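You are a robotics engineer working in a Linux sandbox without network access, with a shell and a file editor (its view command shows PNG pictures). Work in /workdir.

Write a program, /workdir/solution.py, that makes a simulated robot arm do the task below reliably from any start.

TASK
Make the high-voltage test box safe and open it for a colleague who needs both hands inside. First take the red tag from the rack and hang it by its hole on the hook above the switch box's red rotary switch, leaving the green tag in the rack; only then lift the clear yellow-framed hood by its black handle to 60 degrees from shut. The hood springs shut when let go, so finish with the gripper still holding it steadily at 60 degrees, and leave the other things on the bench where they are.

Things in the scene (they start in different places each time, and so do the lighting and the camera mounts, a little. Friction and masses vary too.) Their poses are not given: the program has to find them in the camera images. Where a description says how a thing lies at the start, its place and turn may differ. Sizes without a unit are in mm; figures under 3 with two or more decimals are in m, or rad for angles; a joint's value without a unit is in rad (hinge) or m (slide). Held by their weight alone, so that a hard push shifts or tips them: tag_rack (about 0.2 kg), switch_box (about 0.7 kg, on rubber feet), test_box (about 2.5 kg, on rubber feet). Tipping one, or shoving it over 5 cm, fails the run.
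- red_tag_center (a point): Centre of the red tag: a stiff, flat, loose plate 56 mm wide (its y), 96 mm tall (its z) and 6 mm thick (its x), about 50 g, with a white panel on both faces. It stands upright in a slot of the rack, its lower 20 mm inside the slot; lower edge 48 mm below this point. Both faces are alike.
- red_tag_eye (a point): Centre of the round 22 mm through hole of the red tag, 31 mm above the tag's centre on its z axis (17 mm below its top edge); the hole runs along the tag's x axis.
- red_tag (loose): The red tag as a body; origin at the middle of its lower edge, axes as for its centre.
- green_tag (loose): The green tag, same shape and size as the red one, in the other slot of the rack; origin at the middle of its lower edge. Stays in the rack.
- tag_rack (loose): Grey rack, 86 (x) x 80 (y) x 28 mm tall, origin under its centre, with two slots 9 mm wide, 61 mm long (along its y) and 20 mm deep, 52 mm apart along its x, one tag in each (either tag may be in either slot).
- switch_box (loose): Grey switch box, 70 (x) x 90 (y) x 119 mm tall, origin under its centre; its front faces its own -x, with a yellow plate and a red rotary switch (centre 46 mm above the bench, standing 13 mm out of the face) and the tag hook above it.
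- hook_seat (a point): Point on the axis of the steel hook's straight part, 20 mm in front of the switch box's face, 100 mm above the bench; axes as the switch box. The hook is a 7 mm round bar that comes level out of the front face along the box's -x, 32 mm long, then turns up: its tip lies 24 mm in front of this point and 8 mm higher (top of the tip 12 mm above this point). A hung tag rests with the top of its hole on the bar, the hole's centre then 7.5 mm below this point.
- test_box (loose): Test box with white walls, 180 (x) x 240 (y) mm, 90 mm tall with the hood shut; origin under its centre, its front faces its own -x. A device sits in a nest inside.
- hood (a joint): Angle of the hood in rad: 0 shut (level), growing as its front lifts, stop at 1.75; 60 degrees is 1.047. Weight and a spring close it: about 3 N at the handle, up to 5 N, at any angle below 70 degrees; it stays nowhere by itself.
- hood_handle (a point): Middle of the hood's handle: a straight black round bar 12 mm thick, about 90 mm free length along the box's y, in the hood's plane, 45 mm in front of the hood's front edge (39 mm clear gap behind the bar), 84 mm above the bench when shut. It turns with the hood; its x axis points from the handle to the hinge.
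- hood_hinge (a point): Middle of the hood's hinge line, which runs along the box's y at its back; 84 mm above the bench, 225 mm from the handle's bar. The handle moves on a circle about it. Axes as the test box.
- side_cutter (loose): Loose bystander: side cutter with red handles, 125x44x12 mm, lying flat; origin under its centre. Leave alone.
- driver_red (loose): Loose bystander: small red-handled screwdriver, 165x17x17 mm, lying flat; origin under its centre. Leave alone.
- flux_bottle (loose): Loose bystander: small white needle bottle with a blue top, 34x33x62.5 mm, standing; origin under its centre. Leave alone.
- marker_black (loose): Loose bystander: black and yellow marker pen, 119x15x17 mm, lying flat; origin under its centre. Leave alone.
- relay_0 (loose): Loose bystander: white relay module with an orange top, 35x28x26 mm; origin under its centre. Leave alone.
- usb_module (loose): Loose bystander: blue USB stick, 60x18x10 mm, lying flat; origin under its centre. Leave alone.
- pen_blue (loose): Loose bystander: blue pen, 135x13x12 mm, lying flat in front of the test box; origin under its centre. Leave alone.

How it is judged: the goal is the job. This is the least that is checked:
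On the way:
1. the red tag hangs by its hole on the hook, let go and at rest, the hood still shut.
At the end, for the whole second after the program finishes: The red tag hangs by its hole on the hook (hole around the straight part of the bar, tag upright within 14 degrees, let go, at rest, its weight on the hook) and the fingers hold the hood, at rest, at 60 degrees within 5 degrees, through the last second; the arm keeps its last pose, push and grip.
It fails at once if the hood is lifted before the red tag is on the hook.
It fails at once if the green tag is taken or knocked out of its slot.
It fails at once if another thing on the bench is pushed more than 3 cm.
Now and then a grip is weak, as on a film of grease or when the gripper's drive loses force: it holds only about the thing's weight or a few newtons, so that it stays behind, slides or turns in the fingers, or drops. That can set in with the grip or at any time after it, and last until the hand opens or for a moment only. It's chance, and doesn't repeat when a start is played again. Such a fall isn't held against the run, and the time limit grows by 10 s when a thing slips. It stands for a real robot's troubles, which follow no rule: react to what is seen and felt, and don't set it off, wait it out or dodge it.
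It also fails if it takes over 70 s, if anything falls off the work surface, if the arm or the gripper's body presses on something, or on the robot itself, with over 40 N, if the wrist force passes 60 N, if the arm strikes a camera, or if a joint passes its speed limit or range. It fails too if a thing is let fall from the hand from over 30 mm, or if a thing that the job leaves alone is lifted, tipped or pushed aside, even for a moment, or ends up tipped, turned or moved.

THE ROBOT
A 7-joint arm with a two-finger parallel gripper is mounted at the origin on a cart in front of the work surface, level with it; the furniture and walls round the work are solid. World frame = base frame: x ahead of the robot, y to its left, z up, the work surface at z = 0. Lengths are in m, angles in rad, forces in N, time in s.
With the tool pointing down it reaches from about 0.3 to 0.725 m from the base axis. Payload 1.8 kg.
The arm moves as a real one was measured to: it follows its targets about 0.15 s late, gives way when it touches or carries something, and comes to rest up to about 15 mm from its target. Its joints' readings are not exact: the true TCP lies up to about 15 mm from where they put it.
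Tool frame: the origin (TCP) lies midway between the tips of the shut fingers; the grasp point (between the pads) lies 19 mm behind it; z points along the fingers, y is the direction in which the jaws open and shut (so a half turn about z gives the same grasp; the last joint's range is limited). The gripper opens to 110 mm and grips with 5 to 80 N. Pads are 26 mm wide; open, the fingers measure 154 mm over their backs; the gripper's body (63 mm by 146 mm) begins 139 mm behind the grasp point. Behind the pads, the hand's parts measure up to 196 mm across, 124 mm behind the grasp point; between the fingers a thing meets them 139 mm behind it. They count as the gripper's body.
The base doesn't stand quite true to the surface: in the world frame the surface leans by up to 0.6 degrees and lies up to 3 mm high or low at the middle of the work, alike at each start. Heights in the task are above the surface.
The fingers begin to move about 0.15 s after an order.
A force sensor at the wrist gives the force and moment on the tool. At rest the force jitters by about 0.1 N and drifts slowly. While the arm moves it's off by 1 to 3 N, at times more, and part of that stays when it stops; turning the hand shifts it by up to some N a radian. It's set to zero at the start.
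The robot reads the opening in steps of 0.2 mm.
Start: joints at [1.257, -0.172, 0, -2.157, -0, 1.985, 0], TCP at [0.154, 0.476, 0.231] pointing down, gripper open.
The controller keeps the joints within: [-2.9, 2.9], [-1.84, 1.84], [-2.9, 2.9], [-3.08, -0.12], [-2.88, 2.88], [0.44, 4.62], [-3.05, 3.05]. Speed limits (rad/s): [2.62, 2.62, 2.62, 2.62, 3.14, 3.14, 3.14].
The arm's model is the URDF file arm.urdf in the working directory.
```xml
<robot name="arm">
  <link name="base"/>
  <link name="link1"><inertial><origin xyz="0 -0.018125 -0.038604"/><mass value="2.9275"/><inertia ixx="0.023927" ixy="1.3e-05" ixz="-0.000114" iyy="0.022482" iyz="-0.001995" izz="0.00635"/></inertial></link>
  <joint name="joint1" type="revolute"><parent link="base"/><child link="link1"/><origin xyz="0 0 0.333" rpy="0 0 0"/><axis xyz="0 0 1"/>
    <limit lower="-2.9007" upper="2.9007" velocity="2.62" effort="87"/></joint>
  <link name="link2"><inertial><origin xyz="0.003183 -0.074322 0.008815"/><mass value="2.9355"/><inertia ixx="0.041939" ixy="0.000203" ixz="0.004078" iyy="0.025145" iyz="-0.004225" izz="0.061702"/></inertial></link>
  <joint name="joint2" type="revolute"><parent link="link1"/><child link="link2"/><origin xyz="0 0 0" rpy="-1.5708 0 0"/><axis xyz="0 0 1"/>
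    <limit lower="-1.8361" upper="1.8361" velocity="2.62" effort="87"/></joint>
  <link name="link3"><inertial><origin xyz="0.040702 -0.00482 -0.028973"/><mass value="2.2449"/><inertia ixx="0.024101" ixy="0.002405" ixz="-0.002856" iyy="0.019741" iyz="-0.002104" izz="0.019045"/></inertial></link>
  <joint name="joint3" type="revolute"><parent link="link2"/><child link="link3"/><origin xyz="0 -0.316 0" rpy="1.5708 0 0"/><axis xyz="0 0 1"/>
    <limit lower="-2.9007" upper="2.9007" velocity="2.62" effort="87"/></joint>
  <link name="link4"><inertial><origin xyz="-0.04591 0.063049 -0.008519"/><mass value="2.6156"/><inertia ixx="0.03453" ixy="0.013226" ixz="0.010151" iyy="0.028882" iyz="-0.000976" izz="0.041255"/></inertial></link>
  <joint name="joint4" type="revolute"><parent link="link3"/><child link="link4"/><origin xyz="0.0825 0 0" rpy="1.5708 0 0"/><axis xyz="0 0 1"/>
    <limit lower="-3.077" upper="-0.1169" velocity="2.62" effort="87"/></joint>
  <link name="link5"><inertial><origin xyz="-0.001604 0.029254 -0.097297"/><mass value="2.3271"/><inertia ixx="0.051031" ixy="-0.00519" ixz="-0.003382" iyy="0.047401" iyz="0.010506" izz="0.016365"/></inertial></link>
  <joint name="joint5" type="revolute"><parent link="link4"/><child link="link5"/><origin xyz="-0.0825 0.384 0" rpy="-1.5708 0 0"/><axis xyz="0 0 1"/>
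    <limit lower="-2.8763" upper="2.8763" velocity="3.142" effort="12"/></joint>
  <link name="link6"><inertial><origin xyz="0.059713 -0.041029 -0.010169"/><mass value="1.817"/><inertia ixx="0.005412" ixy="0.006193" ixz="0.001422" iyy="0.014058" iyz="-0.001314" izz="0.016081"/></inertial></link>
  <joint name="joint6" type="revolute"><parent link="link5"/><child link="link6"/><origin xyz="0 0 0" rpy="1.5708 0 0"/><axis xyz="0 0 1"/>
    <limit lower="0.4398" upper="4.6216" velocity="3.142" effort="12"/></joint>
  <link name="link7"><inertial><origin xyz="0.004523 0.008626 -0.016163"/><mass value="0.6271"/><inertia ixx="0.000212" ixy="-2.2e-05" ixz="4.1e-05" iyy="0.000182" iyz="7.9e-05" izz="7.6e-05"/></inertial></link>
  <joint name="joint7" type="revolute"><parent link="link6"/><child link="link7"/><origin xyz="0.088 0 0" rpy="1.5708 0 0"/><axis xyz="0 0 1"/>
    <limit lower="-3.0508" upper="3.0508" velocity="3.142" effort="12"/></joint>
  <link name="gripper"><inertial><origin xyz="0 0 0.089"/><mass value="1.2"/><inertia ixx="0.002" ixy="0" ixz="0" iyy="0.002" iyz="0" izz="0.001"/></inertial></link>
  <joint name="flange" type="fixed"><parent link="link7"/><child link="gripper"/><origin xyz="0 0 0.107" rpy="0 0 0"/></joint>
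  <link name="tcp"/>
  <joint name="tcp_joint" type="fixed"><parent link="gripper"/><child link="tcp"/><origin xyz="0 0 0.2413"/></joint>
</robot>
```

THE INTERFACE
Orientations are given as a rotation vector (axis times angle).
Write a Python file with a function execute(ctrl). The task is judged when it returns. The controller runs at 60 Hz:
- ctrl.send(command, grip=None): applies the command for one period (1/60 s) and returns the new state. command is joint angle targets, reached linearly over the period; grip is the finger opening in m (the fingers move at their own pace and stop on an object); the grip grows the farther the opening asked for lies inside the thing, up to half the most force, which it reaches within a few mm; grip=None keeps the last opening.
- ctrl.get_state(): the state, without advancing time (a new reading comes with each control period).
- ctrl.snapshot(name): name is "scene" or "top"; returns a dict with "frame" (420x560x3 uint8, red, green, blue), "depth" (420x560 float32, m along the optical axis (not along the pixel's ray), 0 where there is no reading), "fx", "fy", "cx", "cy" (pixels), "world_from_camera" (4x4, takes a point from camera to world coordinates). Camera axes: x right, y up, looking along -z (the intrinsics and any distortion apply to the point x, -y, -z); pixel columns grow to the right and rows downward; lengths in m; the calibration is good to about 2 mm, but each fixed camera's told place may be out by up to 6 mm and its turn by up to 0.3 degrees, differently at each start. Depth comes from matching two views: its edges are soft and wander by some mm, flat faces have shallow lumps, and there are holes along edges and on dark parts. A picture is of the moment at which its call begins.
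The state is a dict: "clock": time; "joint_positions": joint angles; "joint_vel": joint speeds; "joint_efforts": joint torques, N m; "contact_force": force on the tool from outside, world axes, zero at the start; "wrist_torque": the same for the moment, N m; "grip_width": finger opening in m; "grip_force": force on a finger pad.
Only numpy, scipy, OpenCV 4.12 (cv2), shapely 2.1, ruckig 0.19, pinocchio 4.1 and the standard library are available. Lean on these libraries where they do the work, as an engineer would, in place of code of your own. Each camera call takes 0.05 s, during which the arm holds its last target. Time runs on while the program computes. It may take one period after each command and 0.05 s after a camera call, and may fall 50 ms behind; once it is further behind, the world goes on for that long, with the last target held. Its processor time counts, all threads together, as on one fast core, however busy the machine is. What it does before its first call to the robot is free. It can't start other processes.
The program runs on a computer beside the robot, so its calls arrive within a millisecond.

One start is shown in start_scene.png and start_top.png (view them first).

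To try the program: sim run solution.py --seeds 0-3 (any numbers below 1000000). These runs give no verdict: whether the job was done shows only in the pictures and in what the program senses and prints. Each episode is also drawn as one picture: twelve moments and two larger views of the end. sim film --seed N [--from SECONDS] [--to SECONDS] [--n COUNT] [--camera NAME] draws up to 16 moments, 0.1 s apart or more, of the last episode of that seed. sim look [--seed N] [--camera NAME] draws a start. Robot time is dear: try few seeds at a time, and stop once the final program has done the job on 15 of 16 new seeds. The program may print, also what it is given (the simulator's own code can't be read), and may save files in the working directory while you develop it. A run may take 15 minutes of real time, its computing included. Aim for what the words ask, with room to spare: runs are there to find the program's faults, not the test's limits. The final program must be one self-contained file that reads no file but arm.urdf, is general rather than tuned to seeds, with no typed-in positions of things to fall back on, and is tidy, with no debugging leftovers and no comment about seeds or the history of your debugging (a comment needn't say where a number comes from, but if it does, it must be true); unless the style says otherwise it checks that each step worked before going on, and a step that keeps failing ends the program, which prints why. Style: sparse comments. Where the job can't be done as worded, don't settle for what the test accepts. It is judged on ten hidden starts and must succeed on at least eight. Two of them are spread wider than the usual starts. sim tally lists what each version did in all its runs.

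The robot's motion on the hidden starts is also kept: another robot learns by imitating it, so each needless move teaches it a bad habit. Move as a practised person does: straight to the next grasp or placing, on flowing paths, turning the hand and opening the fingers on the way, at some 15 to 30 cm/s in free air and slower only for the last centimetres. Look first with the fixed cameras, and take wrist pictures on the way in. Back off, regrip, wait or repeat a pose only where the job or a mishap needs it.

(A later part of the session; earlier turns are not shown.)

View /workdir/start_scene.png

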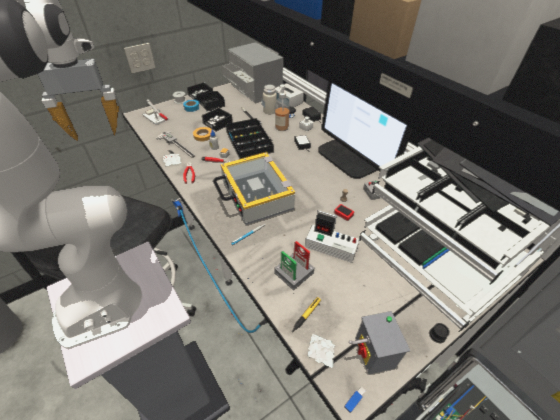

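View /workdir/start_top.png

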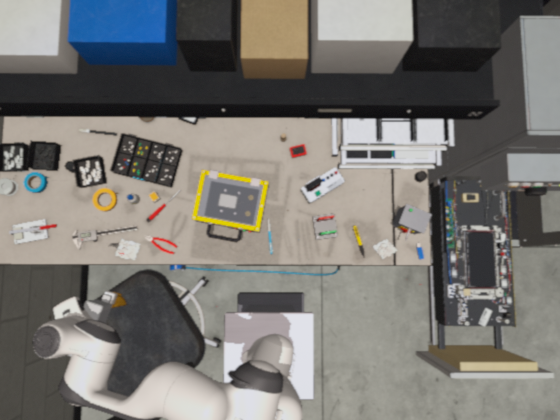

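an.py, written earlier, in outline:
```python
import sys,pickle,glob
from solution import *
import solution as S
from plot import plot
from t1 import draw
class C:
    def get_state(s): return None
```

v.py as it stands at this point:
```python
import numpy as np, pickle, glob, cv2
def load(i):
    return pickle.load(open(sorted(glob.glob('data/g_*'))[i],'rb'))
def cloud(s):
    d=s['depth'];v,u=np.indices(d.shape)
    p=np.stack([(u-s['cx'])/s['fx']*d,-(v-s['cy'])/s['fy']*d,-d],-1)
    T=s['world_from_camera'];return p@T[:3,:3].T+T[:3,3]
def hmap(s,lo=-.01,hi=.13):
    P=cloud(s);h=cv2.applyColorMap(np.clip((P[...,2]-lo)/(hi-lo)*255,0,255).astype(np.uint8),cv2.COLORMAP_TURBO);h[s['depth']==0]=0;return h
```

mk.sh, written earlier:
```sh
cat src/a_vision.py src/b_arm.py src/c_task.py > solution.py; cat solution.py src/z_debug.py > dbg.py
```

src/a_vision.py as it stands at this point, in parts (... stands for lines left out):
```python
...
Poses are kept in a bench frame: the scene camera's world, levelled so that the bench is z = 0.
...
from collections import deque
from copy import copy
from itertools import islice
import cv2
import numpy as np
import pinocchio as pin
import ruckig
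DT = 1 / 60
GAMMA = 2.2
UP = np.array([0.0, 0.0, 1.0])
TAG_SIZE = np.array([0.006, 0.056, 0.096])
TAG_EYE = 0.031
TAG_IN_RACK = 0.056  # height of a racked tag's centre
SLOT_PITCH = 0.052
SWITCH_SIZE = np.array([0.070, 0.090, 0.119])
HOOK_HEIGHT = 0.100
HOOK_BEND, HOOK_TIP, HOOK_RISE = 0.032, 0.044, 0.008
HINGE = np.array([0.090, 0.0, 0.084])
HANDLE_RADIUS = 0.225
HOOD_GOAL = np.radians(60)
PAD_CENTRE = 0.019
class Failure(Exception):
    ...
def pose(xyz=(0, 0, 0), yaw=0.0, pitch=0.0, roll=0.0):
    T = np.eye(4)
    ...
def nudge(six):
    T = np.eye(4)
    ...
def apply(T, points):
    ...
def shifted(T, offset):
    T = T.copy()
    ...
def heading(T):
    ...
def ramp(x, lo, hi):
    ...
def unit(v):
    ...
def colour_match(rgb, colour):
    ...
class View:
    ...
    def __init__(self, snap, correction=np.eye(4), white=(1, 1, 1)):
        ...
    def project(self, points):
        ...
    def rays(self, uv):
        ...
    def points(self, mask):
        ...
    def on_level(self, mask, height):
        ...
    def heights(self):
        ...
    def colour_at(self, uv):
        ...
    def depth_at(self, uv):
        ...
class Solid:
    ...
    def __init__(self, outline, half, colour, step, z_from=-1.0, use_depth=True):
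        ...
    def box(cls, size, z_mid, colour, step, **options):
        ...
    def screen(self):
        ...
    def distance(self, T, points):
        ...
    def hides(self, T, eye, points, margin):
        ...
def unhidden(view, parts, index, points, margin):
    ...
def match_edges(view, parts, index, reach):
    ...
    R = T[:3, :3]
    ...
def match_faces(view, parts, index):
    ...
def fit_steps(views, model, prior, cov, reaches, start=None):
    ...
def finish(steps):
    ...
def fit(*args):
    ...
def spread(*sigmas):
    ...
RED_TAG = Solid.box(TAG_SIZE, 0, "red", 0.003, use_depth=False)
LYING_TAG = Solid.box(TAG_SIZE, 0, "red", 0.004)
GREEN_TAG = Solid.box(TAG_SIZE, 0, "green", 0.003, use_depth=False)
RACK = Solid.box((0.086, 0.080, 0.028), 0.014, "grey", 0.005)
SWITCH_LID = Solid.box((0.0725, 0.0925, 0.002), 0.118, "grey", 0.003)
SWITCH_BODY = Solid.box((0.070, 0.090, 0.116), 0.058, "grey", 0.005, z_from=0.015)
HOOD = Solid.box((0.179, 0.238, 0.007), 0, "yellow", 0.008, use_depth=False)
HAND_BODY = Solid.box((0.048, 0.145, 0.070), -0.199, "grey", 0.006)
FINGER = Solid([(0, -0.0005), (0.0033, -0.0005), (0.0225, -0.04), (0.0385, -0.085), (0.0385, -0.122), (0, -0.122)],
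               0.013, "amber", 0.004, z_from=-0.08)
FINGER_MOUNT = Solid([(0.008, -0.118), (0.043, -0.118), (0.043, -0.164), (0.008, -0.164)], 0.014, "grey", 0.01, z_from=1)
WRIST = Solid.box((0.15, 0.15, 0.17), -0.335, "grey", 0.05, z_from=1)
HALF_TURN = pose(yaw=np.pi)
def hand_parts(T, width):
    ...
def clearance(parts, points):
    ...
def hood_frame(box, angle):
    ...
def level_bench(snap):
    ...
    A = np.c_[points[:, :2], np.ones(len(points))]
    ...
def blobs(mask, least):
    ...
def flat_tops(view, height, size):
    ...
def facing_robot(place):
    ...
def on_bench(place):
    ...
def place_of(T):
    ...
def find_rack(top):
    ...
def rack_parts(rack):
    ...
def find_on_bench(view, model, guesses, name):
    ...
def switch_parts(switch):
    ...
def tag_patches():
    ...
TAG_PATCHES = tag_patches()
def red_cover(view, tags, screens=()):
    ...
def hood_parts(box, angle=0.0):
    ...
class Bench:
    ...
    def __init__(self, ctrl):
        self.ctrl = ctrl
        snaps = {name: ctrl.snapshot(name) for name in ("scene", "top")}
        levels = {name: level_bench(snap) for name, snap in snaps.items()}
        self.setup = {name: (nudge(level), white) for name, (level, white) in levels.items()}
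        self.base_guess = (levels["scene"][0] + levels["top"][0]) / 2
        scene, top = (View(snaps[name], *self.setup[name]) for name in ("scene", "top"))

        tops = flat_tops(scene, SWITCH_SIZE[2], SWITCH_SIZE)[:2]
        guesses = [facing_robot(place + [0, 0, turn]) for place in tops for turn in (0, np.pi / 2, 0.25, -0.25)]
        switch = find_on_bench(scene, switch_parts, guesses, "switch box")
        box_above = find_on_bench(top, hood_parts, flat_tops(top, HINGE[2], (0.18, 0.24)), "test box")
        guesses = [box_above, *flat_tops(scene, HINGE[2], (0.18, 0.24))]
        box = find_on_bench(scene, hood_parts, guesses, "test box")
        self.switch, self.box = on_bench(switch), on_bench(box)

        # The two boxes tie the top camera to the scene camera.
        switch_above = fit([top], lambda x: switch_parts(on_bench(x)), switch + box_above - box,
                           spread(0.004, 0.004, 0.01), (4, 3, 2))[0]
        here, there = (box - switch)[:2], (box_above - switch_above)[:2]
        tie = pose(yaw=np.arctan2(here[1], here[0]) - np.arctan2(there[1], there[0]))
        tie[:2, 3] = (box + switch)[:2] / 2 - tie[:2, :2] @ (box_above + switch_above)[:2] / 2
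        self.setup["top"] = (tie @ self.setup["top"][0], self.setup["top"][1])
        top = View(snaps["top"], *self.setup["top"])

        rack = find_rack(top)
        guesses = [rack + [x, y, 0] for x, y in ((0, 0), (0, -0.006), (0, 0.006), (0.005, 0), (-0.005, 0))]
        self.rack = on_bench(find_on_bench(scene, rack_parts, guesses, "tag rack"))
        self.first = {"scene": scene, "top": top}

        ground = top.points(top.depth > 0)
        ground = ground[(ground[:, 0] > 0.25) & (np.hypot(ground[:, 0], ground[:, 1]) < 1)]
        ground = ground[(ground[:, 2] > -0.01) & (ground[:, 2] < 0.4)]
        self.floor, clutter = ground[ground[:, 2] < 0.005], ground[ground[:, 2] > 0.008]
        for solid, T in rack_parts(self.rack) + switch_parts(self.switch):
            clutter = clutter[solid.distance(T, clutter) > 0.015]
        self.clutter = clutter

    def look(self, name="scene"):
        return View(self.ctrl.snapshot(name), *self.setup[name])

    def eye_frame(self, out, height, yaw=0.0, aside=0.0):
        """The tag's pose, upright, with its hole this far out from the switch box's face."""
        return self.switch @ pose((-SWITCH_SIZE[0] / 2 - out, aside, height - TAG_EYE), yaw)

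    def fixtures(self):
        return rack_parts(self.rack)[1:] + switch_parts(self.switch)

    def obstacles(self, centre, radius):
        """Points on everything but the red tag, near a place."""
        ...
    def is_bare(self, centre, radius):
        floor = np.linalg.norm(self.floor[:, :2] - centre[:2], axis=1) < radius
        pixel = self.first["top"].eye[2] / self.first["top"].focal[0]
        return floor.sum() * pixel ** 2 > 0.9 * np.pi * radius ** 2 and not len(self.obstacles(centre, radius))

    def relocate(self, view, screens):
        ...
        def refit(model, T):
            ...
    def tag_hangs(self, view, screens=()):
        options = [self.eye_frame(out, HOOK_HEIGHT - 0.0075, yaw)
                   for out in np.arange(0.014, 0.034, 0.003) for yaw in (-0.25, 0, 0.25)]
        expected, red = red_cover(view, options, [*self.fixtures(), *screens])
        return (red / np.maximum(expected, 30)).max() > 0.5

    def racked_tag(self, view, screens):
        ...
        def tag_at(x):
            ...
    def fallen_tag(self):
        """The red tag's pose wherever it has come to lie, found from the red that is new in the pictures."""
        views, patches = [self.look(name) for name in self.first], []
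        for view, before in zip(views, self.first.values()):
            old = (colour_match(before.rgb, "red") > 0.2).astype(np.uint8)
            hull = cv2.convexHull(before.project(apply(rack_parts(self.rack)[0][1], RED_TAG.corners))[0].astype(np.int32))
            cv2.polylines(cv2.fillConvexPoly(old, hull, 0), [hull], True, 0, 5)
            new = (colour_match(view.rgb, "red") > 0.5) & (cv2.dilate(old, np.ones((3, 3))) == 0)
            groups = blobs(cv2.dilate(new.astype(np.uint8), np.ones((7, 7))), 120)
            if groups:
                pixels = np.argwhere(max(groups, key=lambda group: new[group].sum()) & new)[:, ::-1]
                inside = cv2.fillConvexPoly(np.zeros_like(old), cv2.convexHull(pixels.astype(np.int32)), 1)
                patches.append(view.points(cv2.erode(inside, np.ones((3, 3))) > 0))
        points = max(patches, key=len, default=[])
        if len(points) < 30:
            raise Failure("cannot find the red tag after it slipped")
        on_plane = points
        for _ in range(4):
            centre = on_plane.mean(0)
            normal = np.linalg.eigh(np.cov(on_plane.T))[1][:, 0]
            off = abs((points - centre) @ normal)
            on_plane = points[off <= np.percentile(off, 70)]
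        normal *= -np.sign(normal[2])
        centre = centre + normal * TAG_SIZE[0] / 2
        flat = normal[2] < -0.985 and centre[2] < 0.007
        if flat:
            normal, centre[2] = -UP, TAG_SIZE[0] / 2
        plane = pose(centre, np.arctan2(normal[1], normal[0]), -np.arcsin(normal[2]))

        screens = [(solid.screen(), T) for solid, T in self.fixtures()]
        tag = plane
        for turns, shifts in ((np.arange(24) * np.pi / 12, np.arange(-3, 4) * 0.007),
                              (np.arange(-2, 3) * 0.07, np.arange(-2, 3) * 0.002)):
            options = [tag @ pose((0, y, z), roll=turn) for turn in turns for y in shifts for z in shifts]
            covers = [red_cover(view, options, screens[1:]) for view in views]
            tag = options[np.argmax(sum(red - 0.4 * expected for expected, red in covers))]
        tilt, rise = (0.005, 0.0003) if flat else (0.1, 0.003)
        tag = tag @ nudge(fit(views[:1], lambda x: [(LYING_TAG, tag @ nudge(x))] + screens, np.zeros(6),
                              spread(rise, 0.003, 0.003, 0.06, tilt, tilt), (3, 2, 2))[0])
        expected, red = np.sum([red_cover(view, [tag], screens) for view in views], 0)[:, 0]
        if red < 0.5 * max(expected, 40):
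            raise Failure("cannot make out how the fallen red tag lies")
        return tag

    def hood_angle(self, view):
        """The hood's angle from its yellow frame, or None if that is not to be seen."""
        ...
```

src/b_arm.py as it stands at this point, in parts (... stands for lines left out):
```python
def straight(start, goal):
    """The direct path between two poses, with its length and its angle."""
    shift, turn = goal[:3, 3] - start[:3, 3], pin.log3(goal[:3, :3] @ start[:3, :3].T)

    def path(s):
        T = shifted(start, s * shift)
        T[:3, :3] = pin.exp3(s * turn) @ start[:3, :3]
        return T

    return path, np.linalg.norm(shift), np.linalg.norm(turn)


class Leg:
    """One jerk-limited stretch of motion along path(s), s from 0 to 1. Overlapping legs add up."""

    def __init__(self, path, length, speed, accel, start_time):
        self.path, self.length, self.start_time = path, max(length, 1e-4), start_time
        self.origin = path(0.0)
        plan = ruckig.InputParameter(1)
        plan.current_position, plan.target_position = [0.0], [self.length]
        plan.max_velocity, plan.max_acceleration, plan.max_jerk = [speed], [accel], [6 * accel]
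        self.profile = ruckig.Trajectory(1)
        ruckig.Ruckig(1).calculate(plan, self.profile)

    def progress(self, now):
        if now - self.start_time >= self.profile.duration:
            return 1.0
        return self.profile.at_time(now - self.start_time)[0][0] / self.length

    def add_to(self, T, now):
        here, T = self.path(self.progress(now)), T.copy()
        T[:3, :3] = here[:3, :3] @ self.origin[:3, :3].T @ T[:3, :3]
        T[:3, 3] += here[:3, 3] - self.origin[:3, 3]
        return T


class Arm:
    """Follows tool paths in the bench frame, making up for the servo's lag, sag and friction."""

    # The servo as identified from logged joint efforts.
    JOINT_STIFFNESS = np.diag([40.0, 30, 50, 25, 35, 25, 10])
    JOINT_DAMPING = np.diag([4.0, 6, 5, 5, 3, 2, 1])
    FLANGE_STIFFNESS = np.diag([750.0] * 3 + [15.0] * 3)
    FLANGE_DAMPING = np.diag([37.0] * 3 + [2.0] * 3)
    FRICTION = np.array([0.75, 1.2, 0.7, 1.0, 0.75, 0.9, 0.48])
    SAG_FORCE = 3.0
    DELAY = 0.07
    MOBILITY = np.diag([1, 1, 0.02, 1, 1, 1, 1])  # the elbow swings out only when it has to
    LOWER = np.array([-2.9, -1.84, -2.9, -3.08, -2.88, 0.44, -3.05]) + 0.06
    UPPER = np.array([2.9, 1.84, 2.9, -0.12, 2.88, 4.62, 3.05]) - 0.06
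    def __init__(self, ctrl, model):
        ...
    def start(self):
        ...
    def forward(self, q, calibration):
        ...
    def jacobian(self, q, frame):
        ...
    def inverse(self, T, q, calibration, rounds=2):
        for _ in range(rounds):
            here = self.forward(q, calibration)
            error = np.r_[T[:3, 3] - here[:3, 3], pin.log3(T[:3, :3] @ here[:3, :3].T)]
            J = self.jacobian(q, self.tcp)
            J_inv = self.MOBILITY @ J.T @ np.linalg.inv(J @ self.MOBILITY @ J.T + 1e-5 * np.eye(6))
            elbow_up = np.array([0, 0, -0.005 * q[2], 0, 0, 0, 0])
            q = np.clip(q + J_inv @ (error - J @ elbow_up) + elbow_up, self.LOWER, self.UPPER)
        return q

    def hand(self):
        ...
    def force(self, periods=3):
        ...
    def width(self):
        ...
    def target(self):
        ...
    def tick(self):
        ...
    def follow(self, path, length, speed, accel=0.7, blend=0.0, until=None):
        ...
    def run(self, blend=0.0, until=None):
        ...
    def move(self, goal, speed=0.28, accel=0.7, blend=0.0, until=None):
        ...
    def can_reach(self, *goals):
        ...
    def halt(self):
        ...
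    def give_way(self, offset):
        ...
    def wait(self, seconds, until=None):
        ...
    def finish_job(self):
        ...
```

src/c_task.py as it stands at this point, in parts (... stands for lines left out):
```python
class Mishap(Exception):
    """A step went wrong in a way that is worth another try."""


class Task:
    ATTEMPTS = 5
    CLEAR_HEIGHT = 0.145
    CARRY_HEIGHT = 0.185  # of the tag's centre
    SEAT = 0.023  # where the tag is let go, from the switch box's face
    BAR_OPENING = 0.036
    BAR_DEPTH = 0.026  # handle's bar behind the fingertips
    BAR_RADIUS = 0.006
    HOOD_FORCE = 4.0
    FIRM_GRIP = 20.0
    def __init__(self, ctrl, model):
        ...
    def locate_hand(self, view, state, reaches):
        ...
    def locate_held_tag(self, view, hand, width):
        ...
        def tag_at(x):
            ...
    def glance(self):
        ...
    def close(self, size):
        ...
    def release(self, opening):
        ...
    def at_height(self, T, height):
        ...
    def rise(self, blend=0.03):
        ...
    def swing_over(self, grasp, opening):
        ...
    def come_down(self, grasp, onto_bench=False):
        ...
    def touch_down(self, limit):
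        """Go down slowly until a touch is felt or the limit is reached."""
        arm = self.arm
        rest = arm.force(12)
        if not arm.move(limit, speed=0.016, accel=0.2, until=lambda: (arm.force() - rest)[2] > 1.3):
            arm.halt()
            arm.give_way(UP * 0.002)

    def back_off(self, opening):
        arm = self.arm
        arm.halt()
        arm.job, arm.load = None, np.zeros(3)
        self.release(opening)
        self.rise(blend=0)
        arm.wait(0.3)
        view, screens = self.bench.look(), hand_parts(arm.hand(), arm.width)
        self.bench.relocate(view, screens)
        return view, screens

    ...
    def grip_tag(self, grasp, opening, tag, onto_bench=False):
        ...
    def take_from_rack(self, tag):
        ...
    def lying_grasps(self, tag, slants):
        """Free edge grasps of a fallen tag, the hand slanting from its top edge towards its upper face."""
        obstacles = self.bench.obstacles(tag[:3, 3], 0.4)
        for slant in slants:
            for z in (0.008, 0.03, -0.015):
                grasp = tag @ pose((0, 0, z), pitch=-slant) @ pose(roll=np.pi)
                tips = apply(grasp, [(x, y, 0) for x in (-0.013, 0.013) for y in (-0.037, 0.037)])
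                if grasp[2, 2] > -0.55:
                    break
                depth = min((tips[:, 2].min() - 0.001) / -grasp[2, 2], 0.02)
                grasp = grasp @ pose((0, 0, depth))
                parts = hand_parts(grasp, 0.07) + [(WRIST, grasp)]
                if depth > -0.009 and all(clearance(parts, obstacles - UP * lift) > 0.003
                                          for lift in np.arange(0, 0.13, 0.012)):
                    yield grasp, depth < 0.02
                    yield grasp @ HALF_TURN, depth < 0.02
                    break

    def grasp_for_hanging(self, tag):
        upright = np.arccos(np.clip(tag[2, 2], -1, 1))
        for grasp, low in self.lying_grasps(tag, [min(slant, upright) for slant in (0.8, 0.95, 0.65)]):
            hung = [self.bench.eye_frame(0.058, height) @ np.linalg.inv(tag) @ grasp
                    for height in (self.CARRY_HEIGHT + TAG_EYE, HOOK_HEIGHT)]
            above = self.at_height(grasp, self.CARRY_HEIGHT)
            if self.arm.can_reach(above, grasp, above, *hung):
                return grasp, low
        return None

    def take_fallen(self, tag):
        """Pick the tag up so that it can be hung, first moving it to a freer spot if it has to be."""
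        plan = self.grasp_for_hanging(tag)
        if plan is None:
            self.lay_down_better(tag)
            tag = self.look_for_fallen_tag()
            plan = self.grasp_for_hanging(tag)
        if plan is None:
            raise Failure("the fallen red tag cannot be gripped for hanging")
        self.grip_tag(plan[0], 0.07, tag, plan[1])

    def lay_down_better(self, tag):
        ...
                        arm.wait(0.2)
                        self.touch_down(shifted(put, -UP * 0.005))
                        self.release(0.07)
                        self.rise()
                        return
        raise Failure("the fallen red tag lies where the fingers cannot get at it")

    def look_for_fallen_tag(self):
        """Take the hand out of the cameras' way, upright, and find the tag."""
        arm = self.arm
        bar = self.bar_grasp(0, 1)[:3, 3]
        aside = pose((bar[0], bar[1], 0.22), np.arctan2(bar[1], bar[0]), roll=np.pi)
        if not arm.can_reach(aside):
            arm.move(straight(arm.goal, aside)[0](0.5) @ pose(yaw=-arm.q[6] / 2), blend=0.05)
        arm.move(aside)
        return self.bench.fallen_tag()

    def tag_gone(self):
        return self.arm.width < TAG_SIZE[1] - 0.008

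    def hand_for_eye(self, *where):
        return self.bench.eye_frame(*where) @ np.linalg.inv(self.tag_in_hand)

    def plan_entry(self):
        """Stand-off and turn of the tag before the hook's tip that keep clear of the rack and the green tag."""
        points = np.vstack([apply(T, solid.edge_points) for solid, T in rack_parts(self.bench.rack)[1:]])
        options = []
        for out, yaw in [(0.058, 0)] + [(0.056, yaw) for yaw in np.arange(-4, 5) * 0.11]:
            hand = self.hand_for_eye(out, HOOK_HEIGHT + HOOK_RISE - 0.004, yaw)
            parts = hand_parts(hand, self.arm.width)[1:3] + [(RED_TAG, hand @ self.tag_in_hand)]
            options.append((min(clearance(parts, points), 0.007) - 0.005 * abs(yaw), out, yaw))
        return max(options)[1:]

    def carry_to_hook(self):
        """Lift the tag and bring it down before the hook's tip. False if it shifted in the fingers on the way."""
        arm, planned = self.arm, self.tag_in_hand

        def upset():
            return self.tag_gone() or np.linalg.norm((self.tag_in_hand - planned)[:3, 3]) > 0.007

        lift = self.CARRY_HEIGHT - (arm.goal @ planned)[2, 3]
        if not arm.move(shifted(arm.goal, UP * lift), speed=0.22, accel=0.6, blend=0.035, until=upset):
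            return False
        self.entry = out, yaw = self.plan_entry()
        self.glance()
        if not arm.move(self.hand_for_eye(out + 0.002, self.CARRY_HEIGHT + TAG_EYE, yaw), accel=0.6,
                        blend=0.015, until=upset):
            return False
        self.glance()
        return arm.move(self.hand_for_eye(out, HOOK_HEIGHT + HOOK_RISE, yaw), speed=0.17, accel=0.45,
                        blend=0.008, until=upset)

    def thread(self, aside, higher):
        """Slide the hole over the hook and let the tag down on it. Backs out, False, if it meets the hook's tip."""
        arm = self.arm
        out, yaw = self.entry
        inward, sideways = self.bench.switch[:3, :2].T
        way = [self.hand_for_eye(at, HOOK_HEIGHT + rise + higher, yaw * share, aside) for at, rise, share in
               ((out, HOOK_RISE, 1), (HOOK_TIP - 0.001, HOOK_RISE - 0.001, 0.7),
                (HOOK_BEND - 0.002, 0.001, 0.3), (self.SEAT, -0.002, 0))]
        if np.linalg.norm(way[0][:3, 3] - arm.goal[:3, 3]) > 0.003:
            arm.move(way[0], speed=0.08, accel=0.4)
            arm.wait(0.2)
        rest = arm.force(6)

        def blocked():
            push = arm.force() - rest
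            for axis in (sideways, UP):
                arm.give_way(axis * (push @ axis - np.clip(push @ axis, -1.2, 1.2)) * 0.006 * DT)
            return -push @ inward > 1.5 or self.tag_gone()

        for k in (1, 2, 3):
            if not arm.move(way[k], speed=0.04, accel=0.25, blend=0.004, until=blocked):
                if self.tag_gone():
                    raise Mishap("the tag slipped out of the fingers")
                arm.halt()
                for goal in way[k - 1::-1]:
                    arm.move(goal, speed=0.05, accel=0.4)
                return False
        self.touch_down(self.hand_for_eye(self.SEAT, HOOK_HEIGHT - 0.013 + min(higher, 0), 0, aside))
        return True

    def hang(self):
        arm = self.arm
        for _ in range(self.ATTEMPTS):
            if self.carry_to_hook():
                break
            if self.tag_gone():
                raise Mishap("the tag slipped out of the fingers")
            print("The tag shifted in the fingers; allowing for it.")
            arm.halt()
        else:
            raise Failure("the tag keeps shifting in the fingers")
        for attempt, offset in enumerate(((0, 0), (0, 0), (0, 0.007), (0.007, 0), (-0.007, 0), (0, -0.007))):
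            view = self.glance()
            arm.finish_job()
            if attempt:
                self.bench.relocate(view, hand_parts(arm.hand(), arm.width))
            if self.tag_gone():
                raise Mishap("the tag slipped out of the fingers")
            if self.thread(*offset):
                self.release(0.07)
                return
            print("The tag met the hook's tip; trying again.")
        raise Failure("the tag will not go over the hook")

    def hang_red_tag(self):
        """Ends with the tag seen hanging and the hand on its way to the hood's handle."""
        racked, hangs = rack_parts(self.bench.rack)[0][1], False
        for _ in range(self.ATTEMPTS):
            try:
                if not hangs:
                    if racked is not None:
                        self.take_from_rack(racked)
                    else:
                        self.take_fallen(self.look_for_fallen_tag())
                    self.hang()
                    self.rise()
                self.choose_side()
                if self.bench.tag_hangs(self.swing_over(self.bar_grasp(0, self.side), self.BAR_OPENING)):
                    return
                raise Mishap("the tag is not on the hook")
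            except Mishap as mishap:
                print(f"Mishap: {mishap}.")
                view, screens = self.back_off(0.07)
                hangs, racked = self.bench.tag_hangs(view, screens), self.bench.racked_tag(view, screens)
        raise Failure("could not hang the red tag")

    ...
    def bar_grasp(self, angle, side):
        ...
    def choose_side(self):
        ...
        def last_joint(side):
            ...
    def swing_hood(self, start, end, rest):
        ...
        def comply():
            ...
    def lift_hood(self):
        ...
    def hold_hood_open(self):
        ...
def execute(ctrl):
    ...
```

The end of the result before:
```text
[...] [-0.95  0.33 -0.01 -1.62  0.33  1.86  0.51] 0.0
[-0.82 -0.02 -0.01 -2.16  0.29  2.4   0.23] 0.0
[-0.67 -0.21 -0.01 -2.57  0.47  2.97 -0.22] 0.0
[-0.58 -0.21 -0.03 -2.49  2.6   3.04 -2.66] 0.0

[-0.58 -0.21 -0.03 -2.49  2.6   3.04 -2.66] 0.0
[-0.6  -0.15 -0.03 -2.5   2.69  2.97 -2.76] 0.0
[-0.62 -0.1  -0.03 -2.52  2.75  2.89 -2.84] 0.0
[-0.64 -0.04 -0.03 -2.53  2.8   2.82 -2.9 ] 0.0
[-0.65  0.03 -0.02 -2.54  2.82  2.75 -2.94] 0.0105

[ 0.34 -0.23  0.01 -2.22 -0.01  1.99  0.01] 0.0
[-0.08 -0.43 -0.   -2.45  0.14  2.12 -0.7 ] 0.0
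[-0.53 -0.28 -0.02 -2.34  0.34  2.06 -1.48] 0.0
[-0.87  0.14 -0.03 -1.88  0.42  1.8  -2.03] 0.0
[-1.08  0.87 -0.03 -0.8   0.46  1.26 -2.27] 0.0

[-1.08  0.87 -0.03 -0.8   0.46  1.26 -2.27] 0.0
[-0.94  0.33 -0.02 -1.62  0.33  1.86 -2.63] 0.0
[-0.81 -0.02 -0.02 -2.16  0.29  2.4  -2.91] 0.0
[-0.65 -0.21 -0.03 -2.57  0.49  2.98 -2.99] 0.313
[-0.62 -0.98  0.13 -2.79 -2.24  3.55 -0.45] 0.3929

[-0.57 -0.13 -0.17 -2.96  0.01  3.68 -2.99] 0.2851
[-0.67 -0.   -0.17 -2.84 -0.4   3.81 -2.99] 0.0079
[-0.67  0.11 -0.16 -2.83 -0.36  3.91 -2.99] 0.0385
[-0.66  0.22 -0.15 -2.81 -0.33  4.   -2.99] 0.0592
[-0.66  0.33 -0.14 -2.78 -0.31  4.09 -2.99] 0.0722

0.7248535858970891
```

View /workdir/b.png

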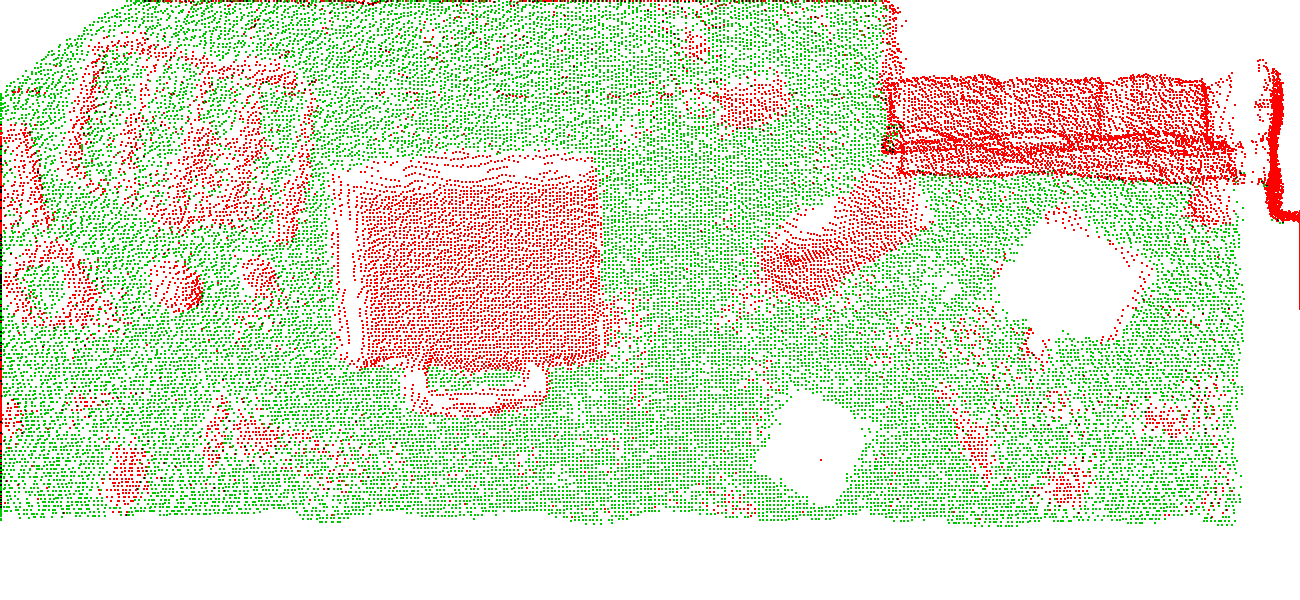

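```bash
cd /workdir; python - <<'E'
s=open('src/a_vision.py').read()
a=s.index("        ground = top.points");b=s.index("    def look(self")
s=s[:a]+'''        self.floor, self.clutter = self.survey(top, rack_parts(self.rack)[0][1])

    def survey(self, top, tag):
        """Points of bare bench, and points on the things that have no model here."""
        top = copy(top)
        top.depth = cv2.medianBlur(top.depth, 5)
        heights = top.heights()
        points = top.points((heights > -0.01) & (heights < 0.4))
        points = points[(points[:, 0] > 0.25) & (np.hypot(points[:, 0], points[:, 1]) < 1)]
        clutter = points[points[:, 2] > 0.008]
        clutter = clutter[RED_TAG.distance(tag, clutter) > (0.015 if tag[2, 3] > 0.02 else 0.008)]
        for solid, T in self.fixtures():
            clutter = clutter[solid.distance(T, clutter) > 0.015]
        return points[points[:, 2] <= 0.008], clutter

'''+s[b:]
s=s.replace("> 0.9 * np.pi","> 0.85 * np.pi")
s=s.replace('''                patches.append(view.points(cv2.erode(inside, np.ones((3, 3))) > 0))
''','''                points = view.points(cv2.erode(inside, np.ones((3, 3))) > 0)
                patches.append(points[points[:, 2] > -0.01])
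''').replace("cannot find the red tag after it slipped","cannot find the red tag on the bench after it slipped")
s=s.replace('''            raise Failure("cannot make out how the fallen red tag lies")
''','''            raise Failure("cannot make out how the fallen red tag lies")
        now, before = self.survey(views[1], tag)[1], self.clutter
        near = [np.linalg.norm(points - tag[:3, 3], axis=1) < 0.12 for points in (now, before)]
        self.clutter = np.vstack([now[near[0]], before[~near[1]]])
''')
open('src/a_vision.py','w').write(s)

s=open('src/b_arm.py').read()
s=s.replace("    MOBILITY = np.diag([1, 1, 0.02, 1, 1, 1, 1])  # the elbow swings out only when it has to\n","")
s=s.replace('''            J_inv = self.MOBILITY @ J.T @ np.linalg.inv(J @ self.MOBILITY @ J.T + 1e-5 * np.eye(6))
''','''            # The elbow swings out only to get past a stretched wrist.
            stretched = np.exp(-((q[5] - np.pi) / 0.45) ** 2)
            mobility = np.diag([1, 1, 0.02 + stretched, 1, 1 - 0.95 * stretched, 1, 1])
            J_inv = mobility @ J.T @ np.linalg.inv(J @ mobility @ J.T + 1e-5 * np.eye(6))
''').replace("-0.005 * q[2],","-0.005 * q[2] * (1 - stretched),")
open('src/b_arm.py','w').write(s)

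s=open('src/c_task.py').read()
a=s.index("    def carry_to_hook");b=s.index("    def thread")
s=s[:a]+'''    def plan_carry(self):
        """Two waypoints to the hook: low and direct if the way is free, else over the top of everything."""
        arm, held = self.arm, self.tag_in_hand
        out, yaw = self.entry

        def way(height, out):
            lift = height - (arm.goal @ held)[2, 3]
            return shifted(arm.goal, UP * lift), self.hand_for_eye(out, height + TAG_EYE, yaw)

        low = way(self.LOW_CARRY, 0.076)
        path, length, angle = straight(*low)
        points = self.bench.obstacles(path(0.5)[:3, 3], length / 2 + 0.09)
        points = points[points[:, 2] > 0.04]
        hands = [path(s) for s in np.linspace(0, 1, int(length / 0.015 + angle / 0.2) + 2)]
        if arm.goal[2, 2] < -0.95 and all(clearance(hand_parts(T, arm.width)[1:3] + [(RED_TAG, T @ held)], points)
                                          > 0.012 for T in hands):
            return low
        return way(self.HIGH_CARRY, out + 0.002)

    def carry_to_hook(self):
        """Lift the tag and bring it down before the hook's tip. False if it shifted in the fingers on the way."""
        arm, planned, rest = self.arm, self.tag_in_hand, self.arm.force()

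        def upset():
            moved = np.linalg.norm((self.tag_in_hand - planned)[:3, 3]) > 0.007
            return moved or self.tag_gone() or np.linalg.norm(arm.force() - rest) > 9

        self.entry = out, yaw = self.plan_entry()
        lifted, over = self.plan_carry()
        blend = np.clip(lifted[2, 3] - arm.goal[2, 3] - 0.036, 0.005, 0.035)
        if not arm.move(lifted, speed=0.22, accel=0.6, blend=blend, until=upset):
            return False
        self.glance()
        if not arm.move(over, accel=0.6, blend=0.015, until=upset):
            return False
        if arm.job is None and over[2, 3] > self.CLEAR_HEIGHT:
            self.glance()
        return arm.move(self.hand_for_eye(out, HOOK_HEIGHT + HOOK_RISE, yaw), speed=0.17, accel=0.45,
                        blend=0.008, until=upset)

'''+s[b:]
s=s.replace("    CARRY_HEIGHT = 0.185  # of the tag's centre","    LOW_CARRY, HIGH_CARRY = 0.11, 0.185  # heights of the tag's centre").replace("self.CARRY_HEIGHT","self.HIGH_CARRY")
s=s.replace('''            if self.tag_gone():
                raise Mishap("the tag slipped out of the fingers")
            print("The tag shifted in the fingers; allowing for it.")
            arm.halt()
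''','''            arm.halt()
            if self.tag_gone():
                raise Mishap("the tag slipped out of the fingers")
            print("The tag shifted in the fingers or touched something; looking again.")
            self.glance()
            arm.finish_job()
''')
a=s.index("    def take_fallen");b=s.index("    def look_for_fallen_tag")
s=s[:a]+'''    def take_fallen(self):
        """Pick the tag up so that it can be hung, first laying it flat or in a freer spot if it has to be."""
        for _ in range(3):
            tag = self.look_for_fallen_tag()
            plan = self.grasp_for_hanging(tag)
            if plan:
                return self.grip_tag(plan[0], 0.07, tag, plan[1])
            if abs(tag[2, 0]) < 0.5:
                self.lay_flat(tag)
            else:
                self.lay_elsewhere(tag)
        raise Failure("the fallen red tag cannot be gripped for hanging")

    def lay_flat(self, tag):
        """Nudge a tag that stands on its side or its head over, towards whichever side has more room."""
        arm = self.arm
        top = apply(tag, RED_TAG.corners)[:, 2].max()
        normal = unit(tag[:3, 0] * [1, 1, 0])
        obstacles = self.bench.obstacles(tag[:3, 3], 0.2)
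        options = []
        for way in (normal, -normal):
            start = pose([*(tag[:3, 3] - 0.018 * way)[:2], top - 0.012], facing_robot(place_of(tag) + [0, 0, np.pi / 2])[2],
                         roll=np.pi)
            end = shifted(start, way * (0.018 + 0.3 * top))
            landing = tag[:3, 3] + way * top / 2
            if min(clearance(hand_parts(T, 0), obstacles) for T in (start, end)) > 0.004:
                options.append((np.linalg.norm((obstacles - landing)[:, :2], axis=1).min(initial=1), start, end))
        if not options:
            raise Failure("the fallen red tag stands where the fingers cannot get at it")
        _, start, end = max(options, key=lambda option: option[0])
        self.swing_over(start, 0.0)
        self.come_down(start)
        arm.move(end, speed=0.05)
        self.rise()

    def plan_shift(self, tag):
        """A near-upright grasp of the tag, and where to put it down so that it can be gripped for hanging."""
        upright = np.arccos(np.clip(tag[2, 2], -1, 1))
        grasps = list(self.lying_grasps(tag, [upright + lean for lean in (0, -0.35, 0.35)]))[:2]
        offsets = sorted(np.mgrid[-6:7, -12:13].reshape(2, -1).T * 0.03, key=np.linalg.norm)
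        spots = (spot for spot in tag[:2, 3] + offsets if np.hypot(*spot) < 0.65 and self.bench.is_bare(spot, 0.055))
        for spot in islice(spots, 12 if grasps else 0):
            for turn in (0.6, -0.6, 1.3, -1.3):
                laid = pose((*spot, TAG_SIZE[0] / 2), np.arctan2(spot[1], spot[0]) + np.pi + turn, np.pi / 2)
                for grasp, low in grasps if self.grasp_for_hanging(laid) else ():
                    put = laid @ np.linalg.inv(tag) @ grasp
                    above = [self.at_height(T, self.CLEAR_HEIGHT) for T in (grasp, put)]
                    if self.arm.can_reach(above[0], grasp, *above, put):
                        return grasp, low, put
        raise Failure("the fallen red tag lies where the fingers cannot get at it")

    def lay_elsewhere(self, tag):
        arm = self.arm
        grasp, low, put = self.plan_shift(tag)
        self.grip_tag(grasp, 0.07, tag, low)
        self.rise()
        arm.move(self.at_height(put, self.CLEAR_HEIGHT), blend=0.02)
        arm.move(shifted(put, UP * 0.008), speed=0.16, accel=0.45)
        arm.wait(0.2)
        self.touch_down(shifted(put, -UP * 0.005))
        self.release(0.07)
        self.rise()

'''+s[b:]
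s=s.replace("self.take_fallen(self.look_for_fallen_tag())","self.take_fallen()")
s=s.replace('''        if not arm.can_reach(aside):
            arm.move(straight(arm.goal, aside)[0](0.5) @ pose(yaw=-arm.q[6] / 2), blend=0.05)
        arm.move(aside)
''','''        if abs(arm.q[6]) > 1.5:  # unwind the last joint the way it came
            arm.move(arm.goal @ pose(yaw=-arm.q[6] / 2), blend=0.1)
        arm.move(aside)
''')
open('src/c_task.py','w').write(s)
E
sh mk.sh; cat > t11.py <<'E'
from an import *
from v import load
import time,collections
rng=np.random.default_rng(1);cnt=collections.Counter()
for i in range(0,50):
    g=load(i)
    class C:
        def snapshot(s,n): return g[n][0]
        def get_state(s): return g['state']
    T=Task(C(),model);a=T.arm;b=T.bench;a.q=np.array([.34,-.23,0,-2.22,0,1.99,0]);a.goal=a.forward(a.q,a.calibration)
    tag=rack_parts(b.rack)[0][1];pick=[]
    T.grip_tag=lambda g,o,t,*_:pick.extend([g,o,t]);T.take_from_rack(tag);T.tag_in_hand=np.linalg.inv(pick[0])@pick[2];g0=a.goal;a.goal=pick[0];a.state=dict(a.state,grip_width=.0535)
    t=time.process_time();T.entry=T.plan_entry();w=T.plan_carry();t=time.process_time()-t;a.goal=g0
    o=[]
    for k in range(2):
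        for _ in range(200):
            p=tag[:3,3]+rng.uniform(0,1)*(b.eye_frame(.06,0)[:3,3]-tag[:3,3])+rng.normal(0,.04,3);X=pose((*p[:2],.003),rng.uniform(-3.14,3.14),np.pi/2)
            if p[0]>.38 and clearance([(RED_TAG,X)],b.obstacles(p,.1)*[1,1,0])>.002: break
        t1=time.process_time()
        if T.grasp_for_hanging(X): r='direct'
        else:
            try: T.plan_shift(X);r='shift'
            except Failure: r='none%d'%len(list(T.lying_grasps(X,[1.57,1.22,1.92])))
        cnt[r]+=1;o.append((r,round(time.process_time()-t1,1)))
    print(i,'z %.3f open %.3f'%(pick[0][2,3],pick[1]),np.array(T.entry),'low' if w[0][2,3]<.14 else 'high','%.3f'%t,o)
print(cnt)
E
export OMP_NUM_THREADS=1 OPENBLAS_NUM_THREADS=1; python t11.py
```

```text
0 z 0.058 open 0.076 [0.06 0.  ] high 0.008 [('none4', 5.8), ('none6', 6.4)]
1 z 0.058 open 0.076 [0.06 0.  ] high 0.008 [('none6', 5.6), ('none4', 5.5)]
2 z 0.058 open 0.076 [0.06 0.  ] high 0.008 [('none0', 0.2), ('none0', 0.2)]
3 z 0.058 open 0.076 [0.06 0.  ] high 0.008 [('direct', 0.1), ('shift', 0.5)]
4 z 0.058 open 0.076 [0.06 0.  ] low 0.013 [('shift', 0.7), ('direct', 0.1)]
5 z 0.058 open 0.076 [0.06 0.  ] high 0.009 [('shift', 0.8), ('none0', 0.2)]
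6 z 0.058 open 0.076 [ 0.06 -0.44] high 0.007 [('none4', 5.1), ('none4', 5.2)]
7 z 0.058 open 0.076 [0.06 0.  ] high 0.007 [('shift', 0.7), ('shift', 0.9)]
8 z 0.058 open 0.076 [0.06 0.  ] high 0.007 [('none4', 5.2), ('none0', 0.2)]
9 z 0.058 open 0.076 [0.06 0.  ] low 0.008 [('none6', 5.3), ('none2', 5.4)]
10 z 0.058 open 0.076 [0.06 0.  ] low 0.010 [('shift', 3.9), ('shift', 4.4)]
11 z 0.058 open 0.076 [ 0.06 -0.44] high 0.006 [('shift', 0.8), ('none0', 0.2)]
12 z 0.058 open 0.076 [0.06 0.  ] low 0.009 [('shift', 1.1), ('shift', 0.8)]
13 z 0.058 open 0.076 [0.06 0.  ] low 0.008 [('direct', 0.1), ('shift', 0.6)]
14 z 0.058 open 0.076 [0.06 0.  ] high 0.006 [('shift', 3.4), ('none0', 0.3)]
15 z 0.058 open 0.076 [0.06 0.  ] low 0.011 [('shift', 0.7), ('shift', 0.5)]
16 z 0.058 open 0.076 [ 0.06 -0.11] high 0.008 [('shift', 2.0), ('shift', 1.2)]
17 z 0.058 open 0.076 [0.06 0.  ] low 0.012 [('direct', 0.1), ('shift', 0.9)]
18 z 0.058 open 0.076 [0.06 0.  ] low 0.013 [('none6', 5.6), ('none0', 0.1)]
19 z 0.058 open 0.076 [0.06 0.  ] high 0.006 [('direct', 0.1), ('shift', 0.4)]
20 z 0.058 open 0.076 [0.06 0.  ] low 0.006 [('none0', 0.1), ('none6', 6.6)]
21 z 0.058 open 0.076 [0.06 0.  ] high 0.008 [('none2', 5.9), ('none0', 0.1)]
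22 z 0.058 open 0.076 [0.06 0.  ] low 0.017 [('none6', 6.2), ('none6', 6.1)]
23 z 0.058 open 0.076 [0.06 0.  ] low 0.009 [('none6', 5.8), ('none2', 5.5)]
24 z 0.058 open 0.076 [0.06 0.  ] high 0.009 [('none6', 5.6), ('none4', 5.2)]
25 z 0.058 open 0.076 [0.06 0.  ] low 0.010 [('none0', 0.2), ('none4', 5.1)]
26 z 0.058 open 0.076 [0.06 0.  ] low 0.021 [('direct', 0.1), ('direct', 0.1)]
27 z 0.058 open 0.076 [0.06 0.  ] high 0.009 [('shift', 0.6), ('shift', 0.6)]
28 z 0.058 open 0.076 [0.06 0.  ] low 0.007 [('none6', 3.7), ('none6', 6.0)]
29 z 0.058 open 0.076 [ 0.06 -0.11] low 0.007 [('none6', 5.4), ('none0', 0.2)]
30 z 0.058 open 0.076 [0.06 0.  ] high 0.009 [('shift', 0.5), ('shift', 0.7)]
31 z 0.058 open 0.076 [ 0.06 -0.22] high 0.007 [('shift', 0.9), ('none0', 0.2)]
32 z 0.058 open 0.076 [0.06 0.  ] high 0.007 [('none6', 4.3), ('none0', 0.2)]
33 z 0.058 open 0.076 [0.06 0.  ] high 0.008 [('shift', 0.6), ('shift', 0.6)]
34 z 0.058 open 0.076 [0.06 0.  ] low 0.009 [('none4', 5.9), ('none2', 6.8)]
35 z 0.058 open 0.076 [0.06 0.  ] high 0.009 [('none4', 6.0), ('none4', 5.3)]
36 z 0.058 open 0.076 [0.06 0.  ] low 0.008 [('none6', 6.1), ('none2', 6.4)]
37 z 0.058 open 0.076 [0.06 0.  ] low 0.009 [('none4', 5.8), ('none4', 6.2)]
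38 z 0.058 open 0.076 [0.06 0.  ] high 0.005 [('none0', 0.1), ('none6', 5.0)]
39 z 0.058 open 0.076 [0.06 0.  ] high 0.005 [('shift', 0.5), ('direct', 0.1)]
40 z 0.058 open 0.076 [0.06 0.  ] low 0.011 [('shift', 0.7), ('shift', 0.7)]
41 z 0.058 open 0.076 [0.06 0.  ] low 0.025 [('shift', 1.8), ('shift', 0.7)]
42 z 0.058 open 0.076 [0.06 0.  ] low 0.013 [('shift', 1.4), ('shift', 0.9)]
43 z 0.058 open 0.076 [0.06 0.  ] low 0.005 [('shift', 0.6), ('none0', 0.2)]
44 z 0.058 open 0.076 [0.06 0.  ] low 0.013 [('none6', 5.3), ('none6', 4.6)]
45 z 0.058 open 0.076 [0.06 0.  ] high 0.005 [('shift', 0.4), ('none0', 0.1)]
46 z 0.058 open 0.076 [0.06 0.  ] low 0.005 [('none0', 0.1), ('none0', 0.2)]
47 z 0.058 open 0.076 [0.06 0.  ] high 0.006 [('none4', 5.3), ('none6', 5.0)]
48 z 0.058 open 0.076 [0.06 0.  ] low 0.010 [('shift', 0.5), ('shift', 0.4)]
49 z 0.058 open 0.076 [0.06 0.  ] low 0.006 [('none4', 2.5), ('none0', 0.2)]
Counter({'shift': 36, 'none0': 19, 'none6': 18, 'none4': 14, 'direct': 8, 'none2': 5})
```

```bash
cd /workdir; python - <<'E'
s=open('src/a_vision.py').read()
s=s.replace('''    def eye_frame(self, out, height, yaw=0.0, aside=0.0):
        """The tag's pose, upright, with its hole this far out from the switch box's face."""
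        return self.switch @ pose((-SWITCH_SIZE[0] / 2 - out, aside, height - TAG_EYE), yaw)
''','''    def tag_by_hook(self, out, height, yaw=0.0, aside=0.0, pitch=0.0):
        """The tag's pose with its hole at this height and this far out from the switch box's face."""
        return self.switch @ pose((-SWITCH_SIZE[0] / 2 - out, aside, height), yaw, pitch) @ pose((0, 0, -TAG_EYE))
''').replace("self.eye_frame(","self.tag_by_hook(")
open('src/a_vision.py','w').write(s)
s=open('src/c_task.py').read()
s=s.replace('''    def hand_for_eye(self, *where):
        return self.bench.eye_frame(*where) @ np.linalg.inv(self.tag_in_hand)
''','''    def hand_for_eye(self, out, height, yaw=0.0, aside=0.0, held=None):
        """A tag that is held aslant goes on tipped along the hook's upturn, so the hand need not lie so low."""
        held = self.tag_in_hand if held is None else held
        pitch = np.clip(np.arctan2(held[2, 0], -held[2, 2]) - 0.15, 0, 0.45)
        return self.bench.tag_by_hook(out, height, yaw, aside, pitch) @ np.linalg.inv(held)
''')
s=s.replace("hung = [self.bench.eye_frame(0.058, height) @ np.linalg.inv(tag) @ grasp","hung = [self.hand_for_eye(0.058, height, held=np.linalg.inv(grasp) @ tag)")
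s=s.replace("(0.8, 0.95, 0.65)","(0.85, 1.05, 0.7)").replace("for z in (0.008, 0.03, -0.015):","for z in (0.008, 0.025, -0.012, 0.038, -0.028):")
open('src/c_task.py','w').write(s)
E
sh mk.sh; sed -i 's/eye_frame/tag_by_hook/; s/range(0,50)/range(0,50,2)/; s/for k in range(2)/for k in range(3)/' t11.py; export OMP_NUM_THREADS=1 OPENBLAS_NUM_THREADS=1; python t11.py | cut -d']' -f2-
```

```text
 high 0.006 [('shift', 0.9), ('direct', 0.1), ('shift', 0.4)]
 high 0.005 [('direct', 0.1), ('none0', 0.2), ('direct', 0.1)]
 low 0.007 [('none0', 0.2), ('direct', 0.1), ('direct', 0.1)]
 high 0.005 [('shift', 0.9), ('direct', 0.1), ('shift', 0.5)]
 high 0.005 [('shift', 0.7), ('none0', 0.2), ('shift', 0.8)]
 low 0.006 [('shift', 0.6), ('direct', 0.1), ('shift', 0.7)]
 low 0.007 [('shift', 0.5), ('direct', 0.1), ('shift', 0.6)]
 high 0.005 [('shift', 0.4), ('shift', 0.6), ('shift', 0.5)]
 high 0.005 [('direct', 0.1), ('shift', 0.7), ('direct', 0.1)]
 low 0.011 [('direct', 0.1), ('shift', 0.6), ('direct', 0.1)]
 low 0.006 [('shift', 0.5), ('shift', 0.6), ('shift', 0.6)]
 low 0.013 [('none0', 0.3), ('shift', 0.6), ('shift', 0.6)]
 high 0.006 [('shift', 0.7), ('direct', 0.1), ('direct', 0.1)]
 low 0.013 [('shift', 0.6), ('shift', 0.6), ('direct', 0.1)]
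 low 0.006 [('shift', 0.6), ('shift', 0.5), ('shift', 0.7)]
 high 0.005 [('none0', 0.3), ('shift', 0.8), ('none0', 0.4)]
 high 0.009 [('shift', 0.9), ('shift', 0.6), ('shift', 0.7)]
 low 0.006 [('shift', 1.0), ('direct', 0.1), ('none0', 0.2)]
 low 0.007 [('shift', 0.9), ('direct', 0.1), ('none0', 0.2)]
 high 0.005 [('direct', 0.1), ('shift', 0.5), ('direct', 0.1)]
 low 0.008 [('shift', 0.9), ('none0', 0.2), ('direct', 0.1)]
 low 0.012 [('none0', 0.3), ('direct', 0.1), ('shift', 0.6)]
 low 0.012 [('shift', 0.6), ('direct', 0.1), ('shift', 0.8)]
 low 0.005 [('shift', 0.6), ('none0', 0.2), ('shift', 0.9)]
 low 0.010 [('direct', 0.1), ('direct', 0.1), ('direct', 0.1)]
Counter({'shift': 39, 'direct': 25, 'none0': 11})
```

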